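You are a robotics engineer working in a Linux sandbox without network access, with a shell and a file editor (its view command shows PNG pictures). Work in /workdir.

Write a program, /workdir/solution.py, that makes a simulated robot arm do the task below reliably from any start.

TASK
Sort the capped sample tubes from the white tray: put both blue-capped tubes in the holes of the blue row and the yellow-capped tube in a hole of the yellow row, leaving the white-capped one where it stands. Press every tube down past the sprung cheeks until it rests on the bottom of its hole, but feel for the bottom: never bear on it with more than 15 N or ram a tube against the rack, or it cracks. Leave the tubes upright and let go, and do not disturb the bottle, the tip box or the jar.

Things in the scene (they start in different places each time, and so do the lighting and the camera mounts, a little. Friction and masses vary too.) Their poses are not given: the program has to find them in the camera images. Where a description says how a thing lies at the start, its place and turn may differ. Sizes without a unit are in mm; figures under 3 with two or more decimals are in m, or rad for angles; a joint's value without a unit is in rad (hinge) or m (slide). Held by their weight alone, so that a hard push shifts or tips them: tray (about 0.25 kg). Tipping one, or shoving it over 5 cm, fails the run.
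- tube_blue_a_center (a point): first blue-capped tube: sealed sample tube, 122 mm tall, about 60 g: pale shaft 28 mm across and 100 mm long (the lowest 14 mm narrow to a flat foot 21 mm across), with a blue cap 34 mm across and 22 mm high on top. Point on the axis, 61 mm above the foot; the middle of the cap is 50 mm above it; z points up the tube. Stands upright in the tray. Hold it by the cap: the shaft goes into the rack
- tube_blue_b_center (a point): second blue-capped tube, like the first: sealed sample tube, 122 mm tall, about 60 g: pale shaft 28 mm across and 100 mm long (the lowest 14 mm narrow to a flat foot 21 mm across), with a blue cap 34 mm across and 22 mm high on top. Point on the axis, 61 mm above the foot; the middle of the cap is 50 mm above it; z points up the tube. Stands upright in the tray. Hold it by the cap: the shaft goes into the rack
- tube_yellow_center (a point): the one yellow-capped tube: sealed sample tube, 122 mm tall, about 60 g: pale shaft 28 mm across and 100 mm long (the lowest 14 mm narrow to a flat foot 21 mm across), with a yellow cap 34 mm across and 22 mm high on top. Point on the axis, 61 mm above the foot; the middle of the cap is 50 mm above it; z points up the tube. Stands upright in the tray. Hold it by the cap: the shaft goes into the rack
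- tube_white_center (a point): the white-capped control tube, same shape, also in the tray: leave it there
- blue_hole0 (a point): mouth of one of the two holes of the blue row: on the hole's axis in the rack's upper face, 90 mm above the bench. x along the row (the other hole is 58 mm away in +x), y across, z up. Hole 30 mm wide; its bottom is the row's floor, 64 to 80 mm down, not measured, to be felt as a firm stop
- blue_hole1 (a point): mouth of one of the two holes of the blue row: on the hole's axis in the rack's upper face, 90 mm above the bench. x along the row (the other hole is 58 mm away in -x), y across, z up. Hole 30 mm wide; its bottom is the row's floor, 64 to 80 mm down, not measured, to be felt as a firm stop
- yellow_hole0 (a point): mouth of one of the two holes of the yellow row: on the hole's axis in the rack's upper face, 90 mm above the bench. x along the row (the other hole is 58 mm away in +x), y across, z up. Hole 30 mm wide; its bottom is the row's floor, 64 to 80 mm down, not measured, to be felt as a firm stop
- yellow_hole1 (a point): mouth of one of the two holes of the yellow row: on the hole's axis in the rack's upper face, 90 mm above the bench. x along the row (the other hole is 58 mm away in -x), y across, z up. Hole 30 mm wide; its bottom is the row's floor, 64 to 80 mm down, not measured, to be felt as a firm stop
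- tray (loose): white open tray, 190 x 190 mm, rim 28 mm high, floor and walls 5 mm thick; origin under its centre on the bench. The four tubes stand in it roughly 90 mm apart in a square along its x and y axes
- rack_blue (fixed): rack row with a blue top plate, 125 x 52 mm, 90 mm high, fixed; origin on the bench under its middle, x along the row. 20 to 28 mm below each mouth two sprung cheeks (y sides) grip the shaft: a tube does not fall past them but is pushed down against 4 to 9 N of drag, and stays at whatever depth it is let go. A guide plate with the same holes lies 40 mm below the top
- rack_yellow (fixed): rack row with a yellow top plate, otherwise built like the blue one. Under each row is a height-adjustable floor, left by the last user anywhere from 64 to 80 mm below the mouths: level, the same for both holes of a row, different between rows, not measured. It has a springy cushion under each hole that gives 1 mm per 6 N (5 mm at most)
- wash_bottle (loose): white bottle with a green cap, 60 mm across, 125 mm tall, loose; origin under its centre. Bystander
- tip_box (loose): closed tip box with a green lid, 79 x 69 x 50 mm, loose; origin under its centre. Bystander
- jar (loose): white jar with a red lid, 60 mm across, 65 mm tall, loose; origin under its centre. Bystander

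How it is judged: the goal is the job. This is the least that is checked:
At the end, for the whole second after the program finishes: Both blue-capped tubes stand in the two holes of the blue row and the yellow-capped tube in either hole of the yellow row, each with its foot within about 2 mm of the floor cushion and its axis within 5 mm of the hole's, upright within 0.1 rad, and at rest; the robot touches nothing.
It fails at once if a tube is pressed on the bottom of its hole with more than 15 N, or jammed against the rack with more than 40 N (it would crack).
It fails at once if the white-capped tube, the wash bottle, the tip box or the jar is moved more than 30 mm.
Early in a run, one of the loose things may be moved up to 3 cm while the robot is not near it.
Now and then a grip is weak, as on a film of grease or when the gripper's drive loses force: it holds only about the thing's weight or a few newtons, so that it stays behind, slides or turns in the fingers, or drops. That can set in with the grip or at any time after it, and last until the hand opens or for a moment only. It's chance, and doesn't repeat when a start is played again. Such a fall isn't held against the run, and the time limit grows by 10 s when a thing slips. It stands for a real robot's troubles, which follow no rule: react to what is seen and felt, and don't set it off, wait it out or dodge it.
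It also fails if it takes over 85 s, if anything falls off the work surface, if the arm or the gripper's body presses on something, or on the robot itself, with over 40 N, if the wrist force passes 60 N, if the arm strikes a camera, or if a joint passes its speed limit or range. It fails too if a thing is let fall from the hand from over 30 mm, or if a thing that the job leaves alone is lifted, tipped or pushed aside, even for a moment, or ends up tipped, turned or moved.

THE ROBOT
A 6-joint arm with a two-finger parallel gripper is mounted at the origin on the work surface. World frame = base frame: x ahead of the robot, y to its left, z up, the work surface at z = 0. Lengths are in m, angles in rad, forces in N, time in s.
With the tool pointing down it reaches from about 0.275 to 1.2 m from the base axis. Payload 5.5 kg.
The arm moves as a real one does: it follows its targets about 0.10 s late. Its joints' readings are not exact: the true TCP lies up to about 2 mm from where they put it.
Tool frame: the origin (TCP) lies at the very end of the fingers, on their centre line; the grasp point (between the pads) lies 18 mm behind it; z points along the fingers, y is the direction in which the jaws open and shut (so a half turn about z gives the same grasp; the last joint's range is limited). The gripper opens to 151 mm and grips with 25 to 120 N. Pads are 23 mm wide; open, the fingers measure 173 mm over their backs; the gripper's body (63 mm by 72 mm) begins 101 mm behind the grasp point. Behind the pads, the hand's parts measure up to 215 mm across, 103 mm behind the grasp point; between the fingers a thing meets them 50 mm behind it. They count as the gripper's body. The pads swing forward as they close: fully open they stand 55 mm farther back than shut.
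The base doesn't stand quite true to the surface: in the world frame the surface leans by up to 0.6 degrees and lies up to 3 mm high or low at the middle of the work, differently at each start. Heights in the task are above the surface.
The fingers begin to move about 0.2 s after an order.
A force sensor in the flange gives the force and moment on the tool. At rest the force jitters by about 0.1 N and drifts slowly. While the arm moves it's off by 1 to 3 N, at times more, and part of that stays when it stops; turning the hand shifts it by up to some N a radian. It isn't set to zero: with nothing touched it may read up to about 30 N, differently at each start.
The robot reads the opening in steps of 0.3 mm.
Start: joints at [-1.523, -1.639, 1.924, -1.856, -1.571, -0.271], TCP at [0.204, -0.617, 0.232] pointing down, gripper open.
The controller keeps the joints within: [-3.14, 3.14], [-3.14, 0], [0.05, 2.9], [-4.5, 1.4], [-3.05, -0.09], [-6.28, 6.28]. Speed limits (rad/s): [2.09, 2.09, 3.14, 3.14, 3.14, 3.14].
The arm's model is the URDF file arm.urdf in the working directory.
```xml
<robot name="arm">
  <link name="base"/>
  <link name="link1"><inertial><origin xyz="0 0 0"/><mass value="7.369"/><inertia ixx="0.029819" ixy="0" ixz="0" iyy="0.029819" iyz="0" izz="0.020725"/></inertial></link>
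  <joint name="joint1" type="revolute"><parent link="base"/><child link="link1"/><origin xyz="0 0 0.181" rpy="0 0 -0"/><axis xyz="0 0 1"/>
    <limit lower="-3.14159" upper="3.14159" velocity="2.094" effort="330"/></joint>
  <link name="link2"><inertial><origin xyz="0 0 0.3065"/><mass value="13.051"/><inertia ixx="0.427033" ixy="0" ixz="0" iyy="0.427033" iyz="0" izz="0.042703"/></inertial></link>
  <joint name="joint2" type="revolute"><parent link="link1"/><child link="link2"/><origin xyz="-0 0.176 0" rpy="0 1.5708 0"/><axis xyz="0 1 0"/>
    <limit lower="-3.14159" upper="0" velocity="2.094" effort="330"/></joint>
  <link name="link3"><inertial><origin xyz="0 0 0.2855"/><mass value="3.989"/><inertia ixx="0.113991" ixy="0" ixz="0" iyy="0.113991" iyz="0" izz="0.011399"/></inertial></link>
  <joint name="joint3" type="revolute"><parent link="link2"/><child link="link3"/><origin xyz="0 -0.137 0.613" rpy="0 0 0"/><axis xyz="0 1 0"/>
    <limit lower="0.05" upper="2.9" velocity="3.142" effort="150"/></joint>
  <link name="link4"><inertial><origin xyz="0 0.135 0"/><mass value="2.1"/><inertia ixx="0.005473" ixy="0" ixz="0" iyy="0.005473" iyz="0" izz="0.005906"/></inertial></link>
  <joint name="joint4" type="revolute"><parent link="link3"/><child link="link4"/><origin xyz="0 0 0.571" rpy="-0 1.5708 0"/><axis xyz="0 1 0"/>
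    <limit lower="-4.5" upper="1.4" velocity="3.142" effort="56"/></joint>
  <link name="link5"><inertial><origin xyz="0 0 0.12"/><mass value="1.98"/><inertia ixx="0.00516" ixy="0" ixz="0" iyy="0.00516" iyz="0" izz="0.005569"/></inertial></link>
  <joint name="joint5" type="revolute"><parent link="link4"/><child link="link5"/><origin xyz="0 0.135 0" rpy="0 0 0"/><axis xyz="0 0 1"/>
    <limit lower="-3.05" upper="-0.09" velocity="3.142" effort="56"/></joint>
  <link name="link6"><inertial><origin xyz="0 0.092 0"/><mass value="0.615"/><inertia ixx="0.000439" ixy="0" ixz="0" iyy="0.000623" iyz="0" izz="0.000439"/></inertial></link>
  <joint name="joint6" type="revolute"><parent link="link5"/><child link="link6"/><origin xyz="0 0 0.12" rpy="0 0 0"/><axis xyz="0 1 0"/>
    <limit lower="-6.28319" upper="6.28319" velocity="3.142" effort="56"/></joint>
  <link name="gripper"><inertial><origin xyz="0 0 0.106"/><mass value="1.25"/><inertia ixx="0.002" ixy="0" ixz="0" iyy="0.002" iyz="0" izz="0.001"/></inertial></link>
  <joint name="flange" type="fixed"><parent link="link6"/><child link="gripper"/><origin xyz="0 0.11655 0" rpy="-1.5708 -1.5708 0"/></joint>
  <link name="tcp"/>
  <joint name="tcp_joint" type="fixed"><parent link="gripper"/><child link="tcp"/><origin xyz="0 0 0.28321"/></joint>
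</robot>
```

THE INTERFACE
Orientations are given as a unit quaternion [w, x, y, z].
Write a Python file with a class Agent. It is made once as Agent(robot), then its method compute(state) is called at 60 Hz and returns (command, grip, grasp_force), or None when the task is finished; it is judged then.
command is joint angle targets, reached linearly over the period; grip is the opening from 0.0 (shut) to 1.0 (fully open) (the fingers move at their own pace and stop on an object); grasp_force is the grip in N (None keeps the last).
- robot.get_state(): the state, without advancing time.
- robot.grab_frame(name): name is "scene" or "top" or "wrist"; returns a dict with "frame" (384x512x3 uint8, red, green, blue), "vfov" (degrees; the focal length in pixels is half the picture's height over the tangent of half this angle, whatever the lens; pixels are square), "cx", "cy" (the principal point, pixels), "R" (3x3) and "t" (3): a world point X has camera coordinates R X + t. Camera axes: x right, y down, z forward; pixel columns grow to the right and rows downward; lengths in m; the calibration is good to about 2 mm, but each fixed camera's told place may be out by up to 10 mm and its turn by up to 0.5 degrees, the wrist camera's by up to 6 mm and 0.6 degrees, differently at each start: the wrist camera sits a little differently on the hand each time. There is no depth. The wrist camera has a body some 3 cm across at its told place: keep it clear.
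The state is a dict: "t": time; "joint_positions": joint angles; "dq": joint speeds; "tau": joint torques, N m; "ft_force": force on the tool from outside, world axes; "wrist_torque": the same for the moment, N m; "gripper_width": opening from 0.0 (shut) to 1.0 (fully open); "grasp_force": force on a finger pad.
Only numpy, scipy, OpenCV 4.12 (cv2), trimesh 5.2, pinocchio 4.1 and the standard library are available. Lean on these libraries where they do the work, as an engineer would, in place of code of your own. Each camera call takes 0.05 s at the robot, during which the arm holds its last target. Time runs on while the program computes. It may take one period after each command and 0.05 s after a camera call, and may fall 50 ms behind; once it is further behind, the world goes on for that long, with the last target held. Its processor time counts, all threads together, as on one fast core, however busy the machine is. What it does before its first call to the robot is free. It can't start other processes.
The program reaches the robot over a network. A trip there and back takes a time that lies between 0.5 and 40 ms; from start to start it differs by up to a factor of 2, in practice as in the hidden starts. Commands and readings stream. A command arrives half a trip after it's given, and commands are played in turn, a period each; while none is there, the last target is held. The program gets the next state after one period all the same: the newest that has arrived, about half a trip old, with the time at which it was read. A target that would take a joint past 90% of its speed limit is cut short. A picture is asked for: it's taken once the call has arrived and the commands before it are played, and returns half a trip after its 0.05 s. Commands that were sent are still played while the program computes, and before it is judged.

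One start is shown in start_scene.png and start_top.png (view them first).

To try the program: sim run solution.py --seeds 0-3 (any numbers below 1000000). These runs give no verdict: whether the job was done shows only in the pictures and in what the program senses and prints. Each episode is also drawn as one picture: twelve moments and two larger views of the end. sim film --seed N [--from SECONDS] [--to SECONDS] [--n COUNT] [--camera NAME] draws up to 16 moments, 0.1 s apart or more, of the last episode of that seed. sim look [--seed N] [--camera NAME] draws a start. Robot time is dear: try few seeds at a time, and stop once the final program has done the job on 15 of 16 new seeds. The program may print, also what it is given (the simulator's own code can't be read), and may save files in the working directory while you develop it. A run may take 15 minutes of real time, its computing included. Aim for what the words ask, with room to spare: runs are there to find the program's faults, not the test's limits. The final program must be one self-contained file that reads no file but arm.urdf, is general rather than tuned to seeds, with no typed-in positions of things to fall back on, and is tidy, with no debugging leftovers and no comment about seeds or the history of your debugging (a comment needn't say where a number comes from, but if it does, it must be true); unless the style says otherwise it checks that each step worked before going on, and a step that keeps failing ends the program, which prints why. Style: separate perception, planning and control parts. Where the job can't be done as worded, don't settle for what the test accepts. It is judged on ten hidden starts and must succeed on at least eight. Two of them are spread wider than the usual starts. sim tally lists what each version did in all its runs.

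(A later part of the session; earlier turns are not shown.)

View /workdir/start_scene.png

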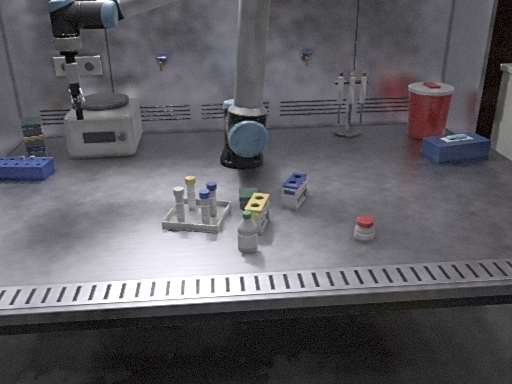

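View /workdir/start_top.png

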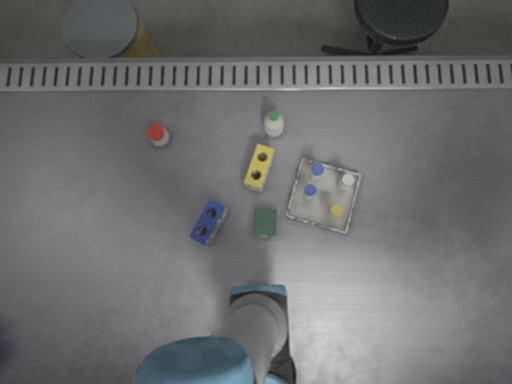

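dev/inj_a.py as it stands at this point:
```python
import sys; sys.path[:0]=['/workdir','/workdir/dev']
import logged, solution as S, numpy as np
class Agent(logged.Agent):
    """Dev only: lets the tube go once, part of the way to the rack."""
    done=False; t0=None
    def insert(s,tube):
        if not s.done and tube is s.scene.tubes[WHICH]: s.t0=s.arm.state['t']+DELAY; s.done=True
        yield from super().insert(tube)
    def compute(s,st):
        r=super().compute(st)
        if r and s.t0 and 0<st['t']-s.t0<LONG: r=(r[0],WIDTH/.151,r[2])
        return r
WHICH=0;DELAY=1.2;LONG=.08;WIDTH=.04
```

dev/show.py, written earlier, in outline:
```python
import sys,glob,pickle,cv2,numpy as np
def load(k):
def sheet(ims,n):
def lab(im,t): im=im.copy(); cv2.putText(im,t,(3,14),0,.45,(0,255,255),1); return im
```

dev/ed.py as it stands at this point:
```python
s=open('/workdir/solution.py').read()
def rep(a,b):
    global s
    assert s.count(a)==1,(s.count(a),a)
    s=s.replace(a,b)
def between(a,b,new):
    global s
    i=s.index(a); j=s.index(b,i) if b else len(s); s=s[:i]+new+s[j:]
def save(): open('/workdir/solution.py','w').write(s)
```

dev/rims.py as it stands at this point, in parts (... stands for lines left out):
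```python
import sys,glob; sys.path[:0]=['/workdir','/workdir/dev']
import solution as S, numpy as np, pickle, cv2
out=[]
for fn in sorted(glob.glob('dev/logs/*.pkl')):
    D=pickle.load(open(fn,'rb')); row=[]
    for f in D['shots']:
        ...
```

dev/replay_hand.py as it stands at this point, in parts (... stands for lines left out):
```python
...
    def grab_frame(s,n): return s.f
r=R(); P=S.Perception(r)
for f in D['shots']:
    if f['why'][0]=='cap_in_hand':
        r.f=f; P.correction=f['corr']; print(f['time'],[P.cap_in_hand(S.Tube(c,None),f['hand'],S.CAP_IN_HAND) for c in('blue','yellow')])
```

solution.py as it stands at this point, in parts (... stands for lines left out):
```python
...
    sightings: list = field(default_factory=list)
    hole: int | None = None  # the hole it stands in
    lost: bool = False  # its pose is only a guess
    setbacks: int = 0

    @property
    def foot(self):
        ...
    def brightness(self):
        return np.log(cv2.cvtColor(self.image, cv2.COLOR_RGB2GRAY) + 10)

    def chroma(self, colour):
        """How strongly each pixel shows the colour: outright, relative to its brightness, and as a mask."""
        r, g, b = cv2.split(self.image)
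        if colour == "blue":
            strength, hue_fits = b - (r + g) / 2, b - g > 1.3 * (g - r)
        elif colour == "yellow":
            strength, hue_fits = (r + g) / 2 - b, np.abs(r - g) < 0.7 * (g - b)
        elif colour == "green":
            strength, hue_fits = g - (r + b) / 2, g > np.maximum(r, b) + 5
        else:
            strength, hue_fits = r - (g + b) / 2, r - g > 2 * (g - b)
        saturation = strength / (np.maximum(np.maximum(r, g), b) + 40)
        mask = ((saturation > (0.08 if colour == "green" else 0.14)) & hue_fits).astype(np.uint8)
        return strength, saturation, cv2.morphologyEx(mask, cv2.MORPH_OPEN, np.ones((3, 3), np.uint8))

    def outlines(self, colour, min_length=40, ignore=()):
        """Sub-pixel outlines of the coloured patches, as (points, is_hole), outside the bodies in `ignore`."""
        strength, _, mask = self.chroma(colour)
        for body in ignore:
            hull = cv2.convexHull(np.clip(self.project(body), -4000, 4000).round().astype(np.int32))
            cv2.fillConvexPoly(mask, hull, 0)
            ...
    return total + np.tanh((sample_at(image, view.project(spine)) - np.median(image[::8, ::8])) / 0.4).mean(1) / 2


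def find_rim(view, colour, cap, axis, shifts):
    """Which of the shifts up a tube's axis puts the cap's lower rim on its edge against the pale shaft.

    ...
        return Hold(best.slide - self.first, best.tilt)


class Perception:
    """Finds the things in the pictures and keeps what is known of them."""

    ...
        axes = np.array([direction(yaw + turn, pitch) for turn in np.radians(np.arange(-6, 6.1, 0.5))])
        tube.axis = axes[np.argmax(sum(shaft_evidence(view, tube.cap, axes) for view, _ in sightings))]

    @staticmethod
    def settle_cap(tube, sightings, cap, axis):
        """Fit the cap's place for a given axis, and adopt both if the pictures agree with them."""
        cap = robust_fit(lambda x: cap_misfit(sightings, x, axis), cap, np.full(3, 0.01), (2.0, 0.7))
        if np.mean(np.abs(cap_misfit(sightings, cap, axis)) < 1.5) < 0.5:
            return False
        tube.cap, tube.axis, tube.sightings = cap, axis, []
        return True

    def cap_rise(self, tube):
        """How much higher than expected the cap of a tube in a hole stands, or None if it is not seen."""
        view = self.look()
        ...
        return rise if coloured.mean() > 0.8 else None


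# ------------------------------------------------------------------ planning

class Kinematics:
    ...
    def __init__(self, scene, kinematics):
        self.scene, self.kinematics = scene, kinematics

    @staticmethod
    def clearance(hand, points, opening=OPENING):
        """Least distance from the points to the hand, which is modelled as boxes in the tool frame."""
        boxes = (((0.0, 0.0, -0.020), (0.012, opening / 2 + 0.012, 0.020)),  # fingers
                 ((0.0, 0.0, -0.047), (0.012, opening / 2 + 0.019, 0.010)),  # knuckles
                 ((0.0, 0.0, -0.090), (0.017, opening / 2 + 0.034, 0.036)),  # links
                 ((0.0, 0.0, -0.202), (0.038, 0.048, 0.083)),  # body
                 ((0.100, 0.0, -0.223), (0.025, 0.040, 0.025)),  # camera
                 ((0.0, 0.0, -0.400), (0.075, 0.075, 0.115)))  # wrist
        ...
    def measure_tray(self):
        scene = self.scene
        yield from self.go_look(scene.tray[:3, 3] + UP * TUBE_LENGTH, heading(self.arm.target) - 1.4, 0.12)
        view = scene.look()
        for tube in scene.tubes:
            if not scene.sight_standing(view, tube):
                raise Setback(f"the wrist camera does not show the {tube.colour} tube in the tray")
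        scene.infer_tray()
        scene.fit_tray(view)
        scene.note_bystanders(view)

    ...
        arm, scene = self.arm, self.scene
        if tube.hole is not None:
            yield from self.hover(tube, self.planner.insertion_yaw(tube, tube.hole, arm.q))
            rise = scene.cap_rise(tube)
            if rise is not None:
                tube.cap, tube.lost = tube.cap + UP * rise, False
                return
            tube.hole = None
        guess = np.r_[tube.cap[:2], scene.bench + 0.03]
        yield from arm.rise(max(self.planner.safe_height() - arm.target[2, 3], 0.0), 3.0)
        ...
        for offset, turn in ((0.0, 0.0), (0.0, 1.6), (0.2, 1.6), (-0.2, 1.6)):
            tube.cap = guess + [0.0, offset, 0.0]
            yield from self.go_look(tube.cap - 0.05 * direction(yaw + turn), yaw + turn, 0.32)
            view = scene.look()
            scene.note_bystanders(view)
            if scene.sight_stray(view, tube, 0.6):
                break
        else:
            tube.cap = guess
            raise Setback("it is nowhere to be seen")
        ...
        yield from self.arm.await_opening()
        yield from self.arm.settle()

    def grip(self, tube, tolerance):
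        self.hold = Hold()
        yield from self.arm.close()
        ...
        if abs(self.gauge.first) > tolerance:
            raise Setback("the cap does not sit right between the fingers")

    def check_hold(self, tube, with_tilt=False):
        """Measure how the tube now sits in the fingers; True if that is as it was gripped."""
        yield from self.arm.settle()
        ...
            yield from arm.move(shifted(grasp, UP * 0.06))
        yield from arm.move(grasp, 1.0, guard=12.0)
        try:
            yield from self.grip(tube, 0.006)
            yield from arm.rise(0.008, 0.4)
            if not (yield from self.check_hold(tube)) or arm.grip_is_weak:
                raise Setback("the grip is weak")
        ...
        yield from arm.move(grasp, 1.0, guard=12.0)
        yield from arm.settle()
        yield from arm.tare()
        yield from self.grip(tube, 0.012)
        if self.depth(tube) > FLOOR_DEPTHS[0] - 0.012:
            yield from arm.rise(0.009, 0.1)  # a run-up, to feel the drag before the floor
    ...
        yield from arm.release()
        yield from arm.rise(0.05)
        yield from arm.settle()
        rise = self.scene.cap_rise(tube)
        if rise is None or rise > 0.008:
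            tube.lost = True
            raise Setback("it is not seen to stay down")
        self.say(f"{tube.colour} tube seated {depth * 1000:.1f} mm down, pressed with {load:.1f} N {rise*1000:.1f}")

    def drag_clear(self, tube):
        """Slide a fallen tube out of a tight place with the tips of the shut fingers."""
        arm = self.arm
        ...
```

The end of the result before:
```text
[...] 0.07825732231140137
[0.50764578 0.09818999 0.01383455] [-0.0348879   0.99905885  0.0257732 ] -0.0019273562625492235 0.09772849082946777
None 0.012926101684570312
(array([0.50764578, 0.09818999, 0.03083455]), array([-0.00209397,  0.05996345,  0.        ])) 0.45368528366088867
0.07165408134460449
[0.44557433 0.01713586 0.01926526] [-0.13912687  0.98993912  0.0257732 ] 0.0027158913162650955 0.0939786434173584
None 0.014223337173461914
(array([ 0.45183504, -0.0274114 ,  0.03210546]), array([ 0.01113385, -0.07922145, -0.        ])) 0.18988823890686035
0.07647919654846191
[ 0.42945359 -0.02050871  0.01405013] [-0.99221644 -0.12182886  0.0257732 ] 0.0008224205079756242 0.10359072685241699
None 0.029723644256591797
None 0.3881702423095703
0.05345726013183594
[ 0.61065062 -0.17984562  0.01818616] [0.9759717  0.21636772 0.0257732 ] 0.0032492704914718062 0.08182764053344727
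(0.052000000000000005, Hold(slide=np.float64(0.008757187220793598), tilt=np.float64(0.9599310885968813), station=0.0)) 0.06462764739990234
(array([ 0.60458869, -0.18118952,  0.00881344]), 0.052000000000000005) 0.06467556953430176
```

```bash
cd /workdir; sim run dev/inj_a.py --seeds 7-10
```

```text
seed 7: ran (39.43 s, 1.51 s of it while the program computed)
  peaks (forces smoothed over 0.04 s; joint_speed as a share of its limit): {'wrist_N': 4.82, 'joint_speed': 0.82}
  printed:
      6.1 s:    cal [ -2.    0.7  -2.4  -4.7   3.5 -10.3  -0.8] [[570.7, 58.1, 90.0], [503.4, 214.3, 92.6]] by 3
     10.2 s:    hold first 0.4 slide 7.3 tilt 0.000 pad 1
    log /workdir/dev/logs/1799220300873.pkl
     11.6 s: blue tube: the grip is weak
     16.7 s: blue tube: it has left the fingers
     22.4 s: found the blue tube fallen over
     22.4 s: blue tube: there is no room to take hold of it
     27.1 s: found the blue tube fallen over
     27.1 s: blue tube: there is no room to take hold of it
     32.0 s: found the blue tube fallen over
     32.0 s: blue tube: there is no room to take hold of it
     36.9 s: found the blue tube fallen over
     36.9 s: blue tube: there is no room to take hold of it
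     38.0 s: giving up: the blue tube could not be seated: there is no room to take hold of it
seed 8: stopped at 95.01 s: out of time (95.01 s, 1.02 s of it while the program computed)
  peaks (forces smoothed over 0.04 s; joint_speed as a share of its limit): {'wrist_N': 9.81, 'joint_speed': 0.82}
  printed:
      6.1 s:    cal [-0.4  1.8 -0.8 -0.8 -0.6 -2.1  3. ] [[468.9, 207.0, 88.6], [507.8, 11.9, 90.5]] by 3
    log /workdir/dev/logs/1799220298511.pkl
     13.0 s: blue tube: it has left the fingers
     17.7 s: found the blue tube fallen over
     44.8 s: blue tube seated 78.5 mm down, pressed with 9.0 N 3.1
     48.1 s:    hold first -2.2 slide 6.9 tilt 0.000 pad 2
     49.5 s: blue tube: the grip is weak
     52.2 s:    hold first -1.7 slide -19.0 tilt 0.000 pad 40
     53.6 s: blue tube: the grip is weak
     56.4 s:    hold first -2.0 slide -18.8 tilt 0.000 pad 40
     57.7 s: blue tube: the grip is weak
     60.5 s:    hold first -2.1 slide -1.4 tilt 0.000 pad 40
     75.1 s: blue tube seated 80.9 mm down, pressed with 8.7 N 3.4
     91.8 s: yellow tube: it is not seen to stay down
seed 9: ran (99.62 s, 0.81 s of it while the program computed)
  peaks (forces smoothed over 0.04 s; joint_speed as a share of its limit): {'wrist_N': 21.71, 'joint_speed': 0.83}
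  printed:
      6.1 s:    cal [ 2.9  2.5 -1.7 10.2  0.8 -5.8 -4.1] [[547.6, 293.2, 87.0], [592.9, 97.5, 89.0]] by 3
    log /workdir/dev/logs/1799220299070.pkl
     13.4 s: blue tube: it has left the fingers
     18.6 s: found the blue tube fallen over
     29.1 s: blue tube: it is not standing where it was
     34.6 s: found the blue tube fallen over
     61.1 s: blue tube seated 71.1 mm down, pressed with 9.7 N 1.1
     77.9 s: blue tube seated 72.0 mm down, pressed with 8.7 N 3.1
     81.5 s:    hold first 1.4 slide 7.1 tilt 0.000 pad 5
     82.8 s: yellow tube: the grip is weak
     98.2 s: yellow tube seated 68.9 mm down, pressed with 9.2 N 0.3
     98.2 s: all three tubes are seated
seed 10: stopped at 85.00 s: out of time (85.0 s, 0.92 s of it while the program computed)
  peaks (forces smoothed over 0.04 s; joint_speed as a share of its limit): {'wrist_N': 10.2, 'joint_speed': 0.79}
  printed:
      6.3 s:    cal [-4.1  1.   4.2 -4.  -1.2 -7.1  0.6] [[463.7, 60.1, 92.2], [591.3, 162.6, 92.8]] by 3
    log /workdir/dev/logs/1799220298526.pkl
     12.9 s: blue tube: it has left the fingers
     17.1 s: found the blue tube fallen over
     25.5 s: found the blue tube fallen over
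     51.2 s: blue tube seated 69.3 mm down, pressed with 9.6 N 0.7
     66.4 s: blue tube seated 66.2 mm down, pressed with 9.2 N 2.1
     83.7 s: yellow tube: it is not seen to stay down
seed 7 drawn, picture: /workdir/pics/film_20_7.png
seed 8 drawn, picture: /workdir/pics/film_20_8.png
seed 9 drawn, picture: /workdir/pics/film_20_9.png
seed 10 drawn, picture: /workdir/pics/film_20_10.png
4 run
```

```bash
cd /workdir; python - <<'E'
import sys; sys.path[:0]=['/workdir','/workdir/dev']
import solution as S, numpy as np, cv2
from show import *
np.set_printoptions(linewidth=200)
ims=[]
for k,ts in [('0298511',[(51,53),(59,61),(74,76),(89,96)]),('0298526',[(49,52),(65,67),(79,86)]),('0299070',[(97,99)])]:
    D=load(k); print(k,D['log'][-1][0])
    for f in D['shots']:
        if any(a<f['time']<b for a,b in ts):
            ims.append(lab(cv2.resize(f['frame'][120:280,190:320,::-1],None,fx=3,fy=3,interpolation=cv2.INTER_CUBIC),'%.1f %s'%(f['time'],f['why'][0])))
cv2.imwrite('m.png',sheet(ims,4))
E
```

View /workdir/m.png

View /workdir/pics/film_20_10.png

```text
0298511 94.2
0298526 83.1417
0299070 98.2
```

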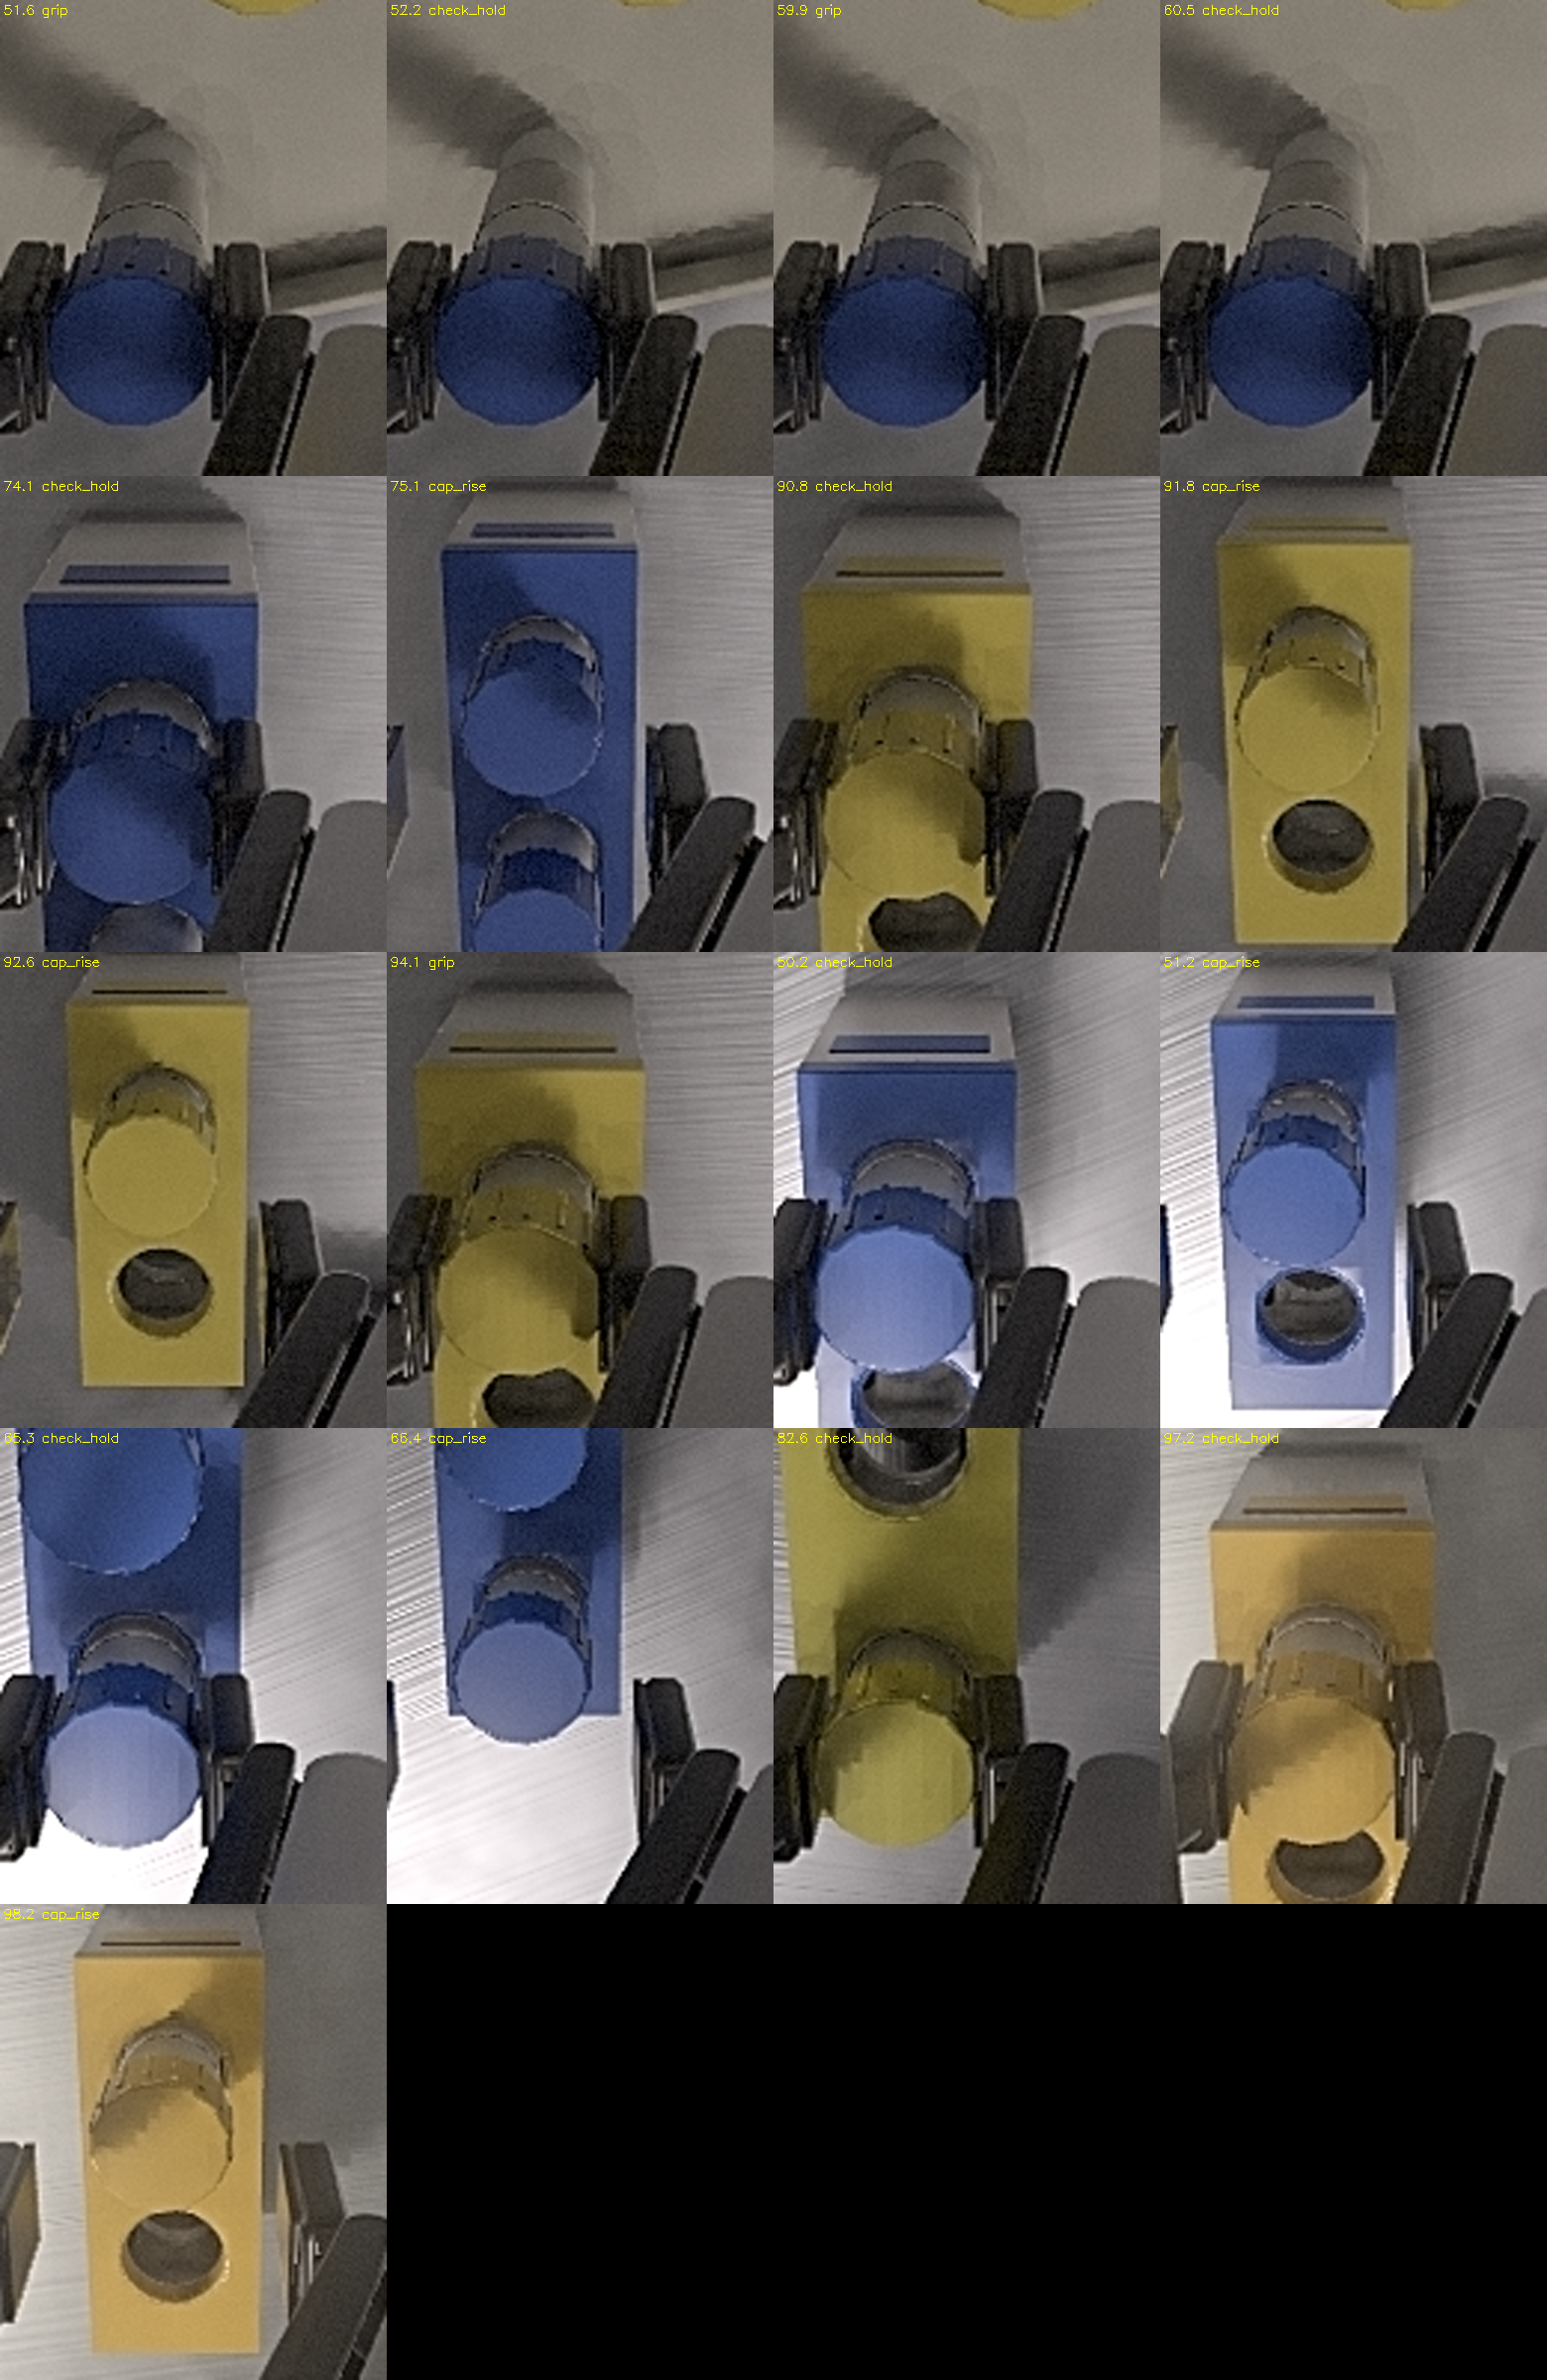

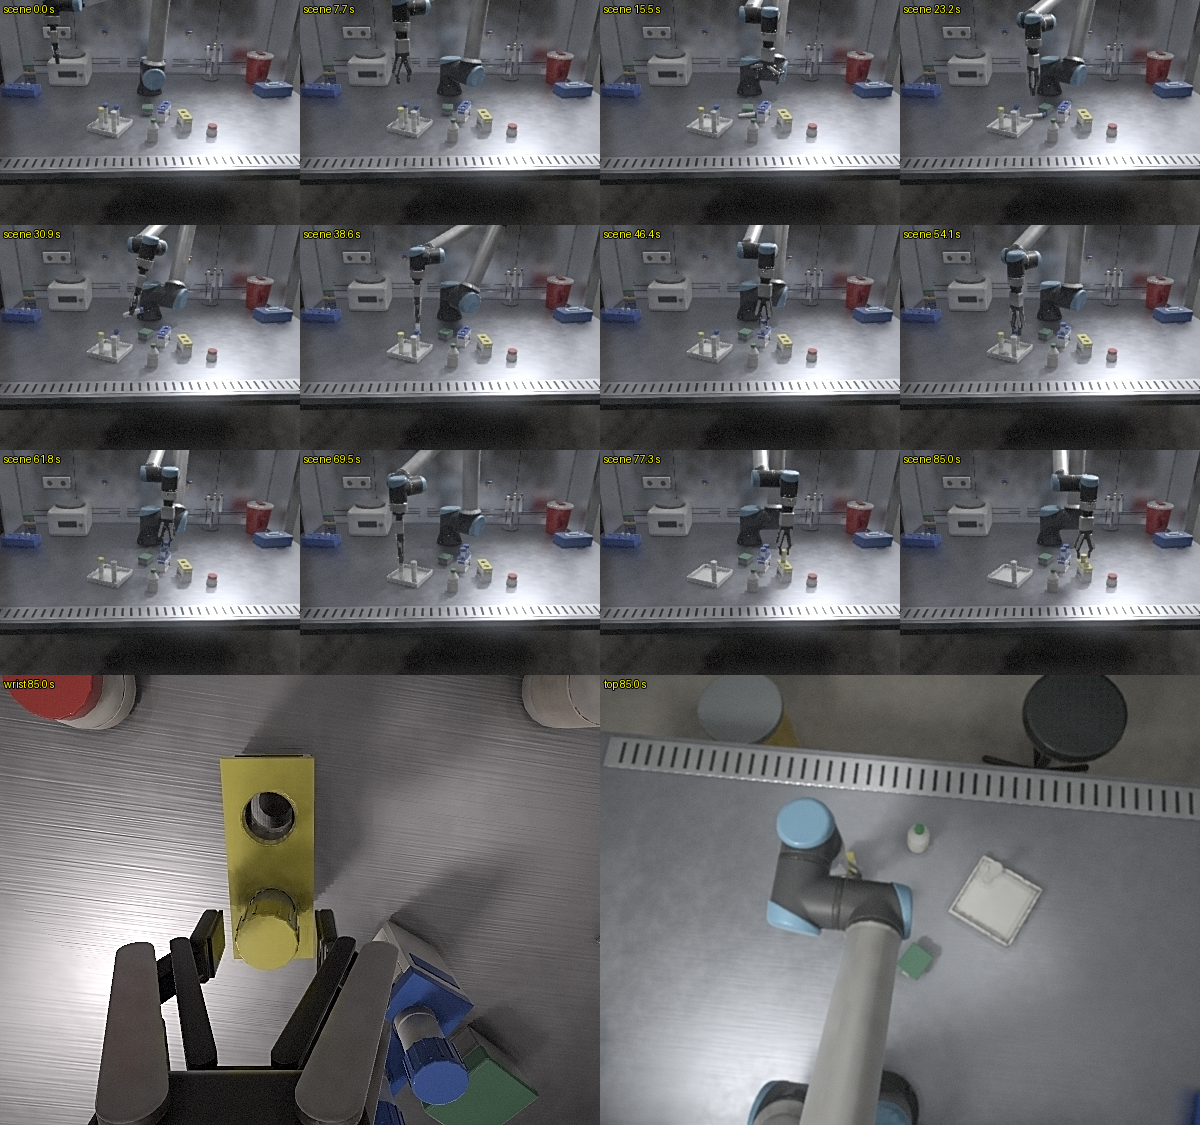

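```bash
cd /workdir; python - <<'E'
import sys; sys.path.insert(0,'dev')
import ed
from ed import *
between("    def chroma(self, colour):","    def outlines(",'''    def chroma(self, colour):
        """How strongly each pixel shows the colour, and whether its hue fits."""
        r, g, b = cv2.split(self.image)
        if colour == "blue":
            return b - (r + g) / 2, b - g > 1.3 * (g - r)
        if colour == "yellow":
            return (r + g) / 2 - b, np.abs(r - g) < 0.8 * (g - b)
        if colour == "green":
            return 1.7 * (g - (r + b) / 2), g > np.maximum(r, b) + 5
        return r - (g + b) / 2, r - g > 2 * (g - b)

    def saturation(self, colour, floor=12):
        """The colour's strength relative to brightness; `floor` keeps noise in the dark down."""
        r, g, b = cv2.split(self.image)
        return self.chroma(colour)[0] / (np.maximum(np.maximum(r, g), b) + floor)

''')
rep('''        strength, _, mask = self.chroma(colour)
''','''        strength, hue_fits = self.chroma(colour)
        mask = ((self.saturation(colour, 40) > 0.14) & hue_fits).astype(np.uint8)
        mask = cv2.morphologyEx(mask, cv2.MORPH_OPEN, np.ones((3, 3), np.uint8))
''')
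between("def find_rim(","class Perception:",'''def find_rim(view, colour, cap, reach):
    """How much higher than `cap` an upright tube's cap stands, within `reach`, or None if that is not seen.

    It is told by the cap's lower rim, which shows against the pale shaft whatever lies behind the tube.
    """
    shifts = np.arange(-reach, reach, 0.00025)
    arc = np.array([direction(azimuth(view.eye - cap) + turn) for turn in np.linspace(-0.4, 0.4, 13)])
    pixels = view.project(cap + CAP_SEEN_RADIUS * arc + (shifts[:, None, None] - CAP_HEIGHT / 2) * UP)
    inward = unit(pixels[-1, 6] - pixels[0, 6])
    saturation = view.saturation(colour)
    shaft, side = (sample_at(saturation, pixels + inward * k).mean(1) for k in (-1.5, 1.5))
    contrast = (side - shaft) / (np.abs(shaft) + np.abs(side) + 0.15)
    best = (contrast * (side - shaft > 0.05)).argmax()
    near = np.abs(shifts - shifts[best]) < 0.004
    best = np.where(near, side - shaft, 0).argmax()
    return shifts[best] if contrast[best] > 0.15 and 0 < best < len(shifts) - 1 else None


def normalised(patterns):
    """Each pattern flattened, with zero mean and unit length."""
    flat = patterns.reshape(len(patterns), -1)
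    flat = flat - flat.mean(1, keepdims=True)
    return flat / (np.linalg.norm(flat, axis=1, keepdims=True) + 1e-9)


class HoldGauge:
    """Tells how a tube has moved in the fingers, by matching its fine detail to a picture taken at the grasp."""

    SLIDES = np.arange(-0.040, 0.0321, 0.0005)
    TILTS = np.radians(np.arange(-12, 25.1, 0.25))

    def __init__(self, colour, view, hand):
        self.colour = colour
        self.cap = self.cap_patterns(view, hand, np.zeros(1))[0]
        self.shaft = self.shaft_patterns(view, hand, [Hold()])[0]

    @staticmethod
    def detail(view):
        image = view.brightness()
        return np.tanh((image - cv2.GaussianBlur(image, (0, 0), 2.0)) / 0.06)

    def cap_patterns(self, view, hand, slides):
        """What the picture shows of the cap's ribs and edges, were it slid by each of the amounts."""
        turn, station = np.meshgrid(np.linspace(-0.7, 0.7, 25), np.linspace(-0.019, 0.019, 28))
        surface = np.stack([CAP_SEEN_RADIUS * np.cos(turn), CAP_SEEN_RADIUS * np.sin(turn), station], -1).reshape(-1, 3)
        pixels = view.project(apply(hand, Hold().cap + surface + slides[:, None, None] * UP))
        detail = self.detail(view)
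        colour_step = np.tanh(cv2.Sobel(view.saturation(self.colour), -1, 0, 1, ksize=5) / 128 / 0.04)
        return np.hstack([normalised(sample_at(layer, pixels)) for layer in (detail, np.abs(detail), colour_step)]) / np.sqrt(3)

    def shaft_patterns(self, view, hand, holds):
        """What the picture shows of the markings along the shaft, for each of the holds."""
        spine = view.project(apply(hand, np.array([h.point(np.arange(0.022, 0.086, 0.0005), SHAFT_RADIUS) for h in holds])))
        detail = self.detail(view)
        pattern = sum(sample_at(detail, spine + [du, du * du / 42]) for du in range(-8, 9, 2))
        return normalised(pattern - gaussian_filter1d(pattern, 20, axis=1))

    def measure(self, view, hand, with_tilt=False):
        likeness = self.cap_patterns(view, hand, self.SLIDES) @ self.cap
        self.likeness = likeness
        if likeness.max() < 0.2:
            raise Setback("its cap is not seen between the fingers")
        slid = Hold(self.SLIDES[likeness.argmax()])
        if not with_tilt:
            return slid
        # A turn moves the cap's rim too: each tilt gets the slide that keeps the rim on the ray where it is seen.
        eye = (view.eye - hand[:3, 3]) @ hand[:3, :3]
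        ray = slid.point(CAP_HEIGHT / 2, CAP_SEEN_RADIUS) - eye
        rims = [Hold(0.0, tilt).point(CAP_HEIGHT / 2, CAP_SEEN_RADIUS) - eye for tilt in self.TILTS]
        holds = [Hold(rim[0] * ray[2] / ray[0] - rim[2], tilt) for rim, tilt in zip(rims, self.TILTS)]
        likeness = self.shaft_patterns(view, hand, holds) @ self.shaft
        straight = likeness[np.abs(self.TILTS) < 0.02].max()
        return holds[likeness.argmax()] if likeness.max() > max(0.5, straight + 0.15) else slid


''')
between("    def cap_rise(self, tube):","# ------------------------------------------------------------------ planning",'''    @staticmethod
    def cap_shows(view, tube):
        """Whether the picture has the cap's colour where an upright tube's cap should be, and no empty hole."""
        core = cylinder(tube.cap + UP * CAP_HEIGHT / 2, -UP, CAP_HEIGHT / 2, CAP_RADIUS / 2, rings=3)
        return np.mean(sample_at(view.saturation(tube.colour), view.project(core)[None]) > 0.1) > 0.8


''')
rep('''            rise = scene.cap_rise(tube)
            if rise is not None:
                tube.cap, tube.lost = tube.cap + UP * rise, False
                return
''','''            view = scene.look()
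            tube.cap = tube.cap + UP * (find_rim(view, tube.colour, tube.cap, 0.02) or 0.0)
            if scene.cap_shows(view, tube):
                tube.lost = False
                return
''')
between("    def grip(self, tube, tolerance):","    def check_hold(",'''    def grip(self, tube):
        self.hold = Hold()
        yield from self.arm.close()
        view, hand = self.scene.look(), self.arm.hand
        self.gauge = HoldGauge(tube.colour, view, hand)
        if tube.hole is None and find_rim(view, tube.colour, apply(hand, self.hold.cap), 0.008) is None:
            raise Setback("its cap does not sit right between the fingers")

''')
rep("self.grip(tube, 0.006)","self.grip(tube)")
rep("self.grip(tube, 0.012)","self.grip(tube)")
between("        rise = self.scene.cap_rise(tube)","    def drag_clear",'''        if not self.scene.cap_shows(self.scene.look(), tube) and not tube.felt_floor:
            tube.felt_floor = True  # if a second press finds the floor too, that outweighs the picture
            raise Setback("it is not seen to stay down")
        self.say(f"{tube.colour} tube seated {depth * 1000:.0f} mm down, pressed with {load:.0f} N")

''')
rep("    setbacks: int = 0\n","    felt_floor: bool = False\n    setbacks: int = 0\n")
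save()
E
cat > dev/holds.py <<'E'
import sys,glob,time; sys.path[:0]=['/workdir','/workdir/dev']
import solution as S, numpy as np, pickle, cv2
for fn in sorted(glob.glob('dev/logs/*.pkl'))[int(sys.argv[1]):]:
    D=pickle.load(open(fn,'rb')); print('\n'+fn[-11:-4],end=''); g=None; prev=None
    for f in D['shots']:
        w=f['why'][0]
        if w in('grip','check_hold','cap_in_hand') and f['w']>.025:
            v=S.View(f,f['corr']); c=S.apply(f['hand'],S.Hold().cap); p=v.project(c).astype(int)
            if w=='grip' or (w=='cap_in_hand' and prev!=w):
                col='blue' if v.chroma('blue')[0][p[1]+12,p[0]]>0 else 'yellow'
                r=S.find_rim(v,col,c,.008); g=S.HoldGauge(col,v,f['hand']); print('\n   %5.1f %s %s:'%(f['time'],col[0],r if r is None else round(r*1e3,1)),end='')
            else:
                t=time.time()
                try: h=g.measure(v,f['hand'],f['why'][1]=='insert')
                except S.Setback: h=S.Hold(9)
                l=g.cap_patterns(v,f['hand'],g.SLIDES)@g.cap; o=l[np.abs(g.SLIDES-g.SLIDES[l.argmax()])>.004].max()
                print('  %.1f%s(%.2f/%.2f)'%(h.slide*1e3,' T%.1f'%np.degrees(h.tilt) if h.tilt else '',l.max(),o),end='')
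            last=(c,col)
        elif w in('cap_rise','seat') and g: print(' shows' if S.Perception.cap_shows(S.View(f,f['corr']),S.Tube(last[1],last[0])) else ' NOTSHOWN',end='')
        prev=w
print(time.time()-t)
E
OMP_NUM_THREADS=1 python dev/holds.py 0
```

```text

8843707
    11.3 b 2.0:  0.0(0.95/0.30)  0.0(0.76/0.28)  0.0(0.74/0.29)
8956937
    11.4 b 1.8:  0.0(0.96/0.29)  0.0(0.76/0.27)  0.5(0.73/0.26)  0.5(0.65/0.20)
    26.6 b 1.3:  0.0(0.93/0.32)  0.0(0.70/0.23)  -1.5(0.60/0.22)  -1.5(0.53/0.19)
    42.1 y 0.8:  0.0(0.95/0.41)  0.5(0.79/0.30)  0.5(0.66/0.22)  0.5(0.61/0.27)
8958328
    10.9 b 1.0:  0.0(0.93/0.35)  0.0(0.77/0.33)  0.5(0.73/0.33)  0.5(0.69/0.23)
    25.0 b 0.5:  0.0(0.94/0.31)  0.0(0.71/0.23)  -1.5(0.69/0.33)  -1.5(0.57/0.27)
    39.5 y -1.0:  0.0(0.95/0.41)  0.5(0.61/0.32)  0.5(0.56/0.30)  0.5(0.50/0.29)
8959908
    10.1 b 1.3:  0.0(0.97/0.27)  0.0(0.93/0.28)  0.0(0.92/0.29)  0.0(0.87/0.30)
    23.9 b 1.0:  0.0(0.95/0.36)  0.0(0.75/0.34)  0.0(0.73/0.33)  0.0(0.68/0.34)
    37.9 y -0.7:  10.0(0.88/0.35)
9478261
    10.0 b 2.5:  0.0(0.92/0.27)  6.0(0.53/0.43)  6.5(0.52/0.39)  6.5(0.51/0.31) shows
    26.1 b 2.0:  0.0(0.92/0.28)  0.5(0.47/0.32)  1.0(0.42/0.42)  0.5(0.34/0.29) shows
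    41.7 y -0.7:  0.0(0.95/0.29)  0.5(0.66/0.34)  0.5(0.67/0.32)  0.5(0.63/0.32) shows
9478406
     9.7 b -0.5:  0.0(0.96/0.36)  0.5(0.67/0.49)  0.5(0.69/0.41)  0.5(0.72/0.29) shows
    25.4 b -0.2:  0.0(0.93/0.34)  0.0(0.74/0.25)  0.0(0.68/0.32)  0.5(0.61/0.23) shows
    41.7 y -1.5:  0.0(0.95/0.41)  0.0(0.76/0.38)  0.0(0.73/0.35)  0.0(0.70/0.34) shows
9480640
    10.6 b 0.8:  0.0(0.91/0.31)  3.5(0.64/0.33)  3.5(0.61/0.28)  4.0(0.53/0.23) shows
    25.9 b 1.5:  0.0(0.90/0.33)  0.5(0.68/0.31)  0.0(0.65/0.24)  0.0(0.61/0.26) shows
    41.6 y -0.5:  0.0(0.92/0.34)  -0.5(0.69/0.34)  -0.5(0.71/0.32)  -0.5(0.75/0.29) shows
9482482
     9.4 b 0.3:  0.0(0.94/0.37)  0.0(0.81/0.32)  0.0(0.78/0.28)  0.0(0.76/0.27) shows
    24.9 b 1.3:  0.0(0.97/0.28)  0.0(0.94/0.28)  0.0(0.91/0.27)  0.0(0.87/0.29) shows
    40.3 y -1.0:  0.0(0.97/0.28)  -0.5(0.66/0.24)  -0.5(0.63/0.21)  -0.5(0.62/0.24) shows
9655697
     9.1 b -0.5:  0.0(0.95/0.38)
9656222
     9.5 b 0.5:  0.0(0.93/0.25) NOTSHOWN NOTSHOWN NOTSHOWN NOTSHOWN NOTSHOWN
9656240
    10.9 b 2.8:  0.0(0.94/0.32)
    36.4 b None:
    39.1 b 3.0:  0.0(0.95/0.34)  0.0(0.64/0.26)  0.0(0.63/0.30)  0.5(0.61/0.29) shows
    54.4 b 3.3:  0.0(0.94/0.30)  5.0(0.74/0.25)  5.0(0.66/0.24)  5.0(0.67/0.26) shows
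    72.3 y -0.2:  0.0(0.91/0.29)  0.5(0.52/0.26)  0.0(0.64/0.26)  0.5(0.57/0.27) shows
0051034
     9.4 b 0.0:  0.0(0.96/0.30)
0052555
     9.5 b 2.5:  0.0(0.95/0.22)
0054184
    10.0 b 2.5:  0.0(0.95/0.36)
0058581
    10.0 b 0.5:  7.5(0.89/0.36)
    14.1 b 1.0:  0.0(0.96/0.33)
0298511
     9.6 b 2.5:  0.0(0.95/0.21)
    30.3 b 1.8:  0.0(0.97/0.30)  0.0(0.70/0.40)  0.0(0.70/0.31)  0.0(0.66/0.27) shows
    47.5 b 1.3:  7.0(0.79/0.33)
    51.6 b 2.0:  0.0(0.89/0.32)
    55.8 b 2.0:  0.0(0.89/0.34)
    59.9 b 2.3:  0.0(0.90/0.33)  0.0(0.78/0.38)  0.0(0.71/0.51)  0.0(0.54/0.17) shows
    77.9 y -0.2:  0.0(0.97/0.40)  -0.5(0.57/0.31)  0.0(0.56/0.29)  0.0(0.56/0.26) shows shows
    94.1 y -0.2:
0298526
     9.8 b 3.0:  0.0(0.96/0.36)
    38.8 b 0.5:  0.0(0.96/0.43)  0.0(0.77/0.45)  0.0(0.80/0.44)  0.0(0.77/0.40) shows
    53.8 b 1.3:  0.0(0.97/0.30)  0.5(0.83/0.31)  0.5(0.81/0.42)  0.5(0.68/0.28) shows
    69.1 y -0.5:  0.0(0.93/0.34)  -0.5(0.66/0.30)  -0.5(0.57/0.28)  0.0(0.48/0.26)
0299070
     9.8 b 1.5:  0.0(0.94/0.34)
    48.4 b 0.3:  0.0(0.98/0.35)  0.0(0.72/0.42)  0.0(0.72/0.35)  0.0(0.75/0.29) shows
    64.0 b 1.8:  0.0(0.92/0.34)  0.0(0.76/0.32)  0.5(0.78/0.37)  0.5(0.71/0.35) shows
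    80.9 y -1.2:  7.0(0.87/0.29)
    85.1 y -1.5:  0.0(0.97/0.33)  0.0(0.78/0.31)  0.0(0.78/0.26)  0.0(0.74/0.28) shows
0300873
     9.7 b -0.5:  7.0(0.86/0.38)
    13.8 b 0.8:  0.0(0.96/0.34)0.04545450210571289
```

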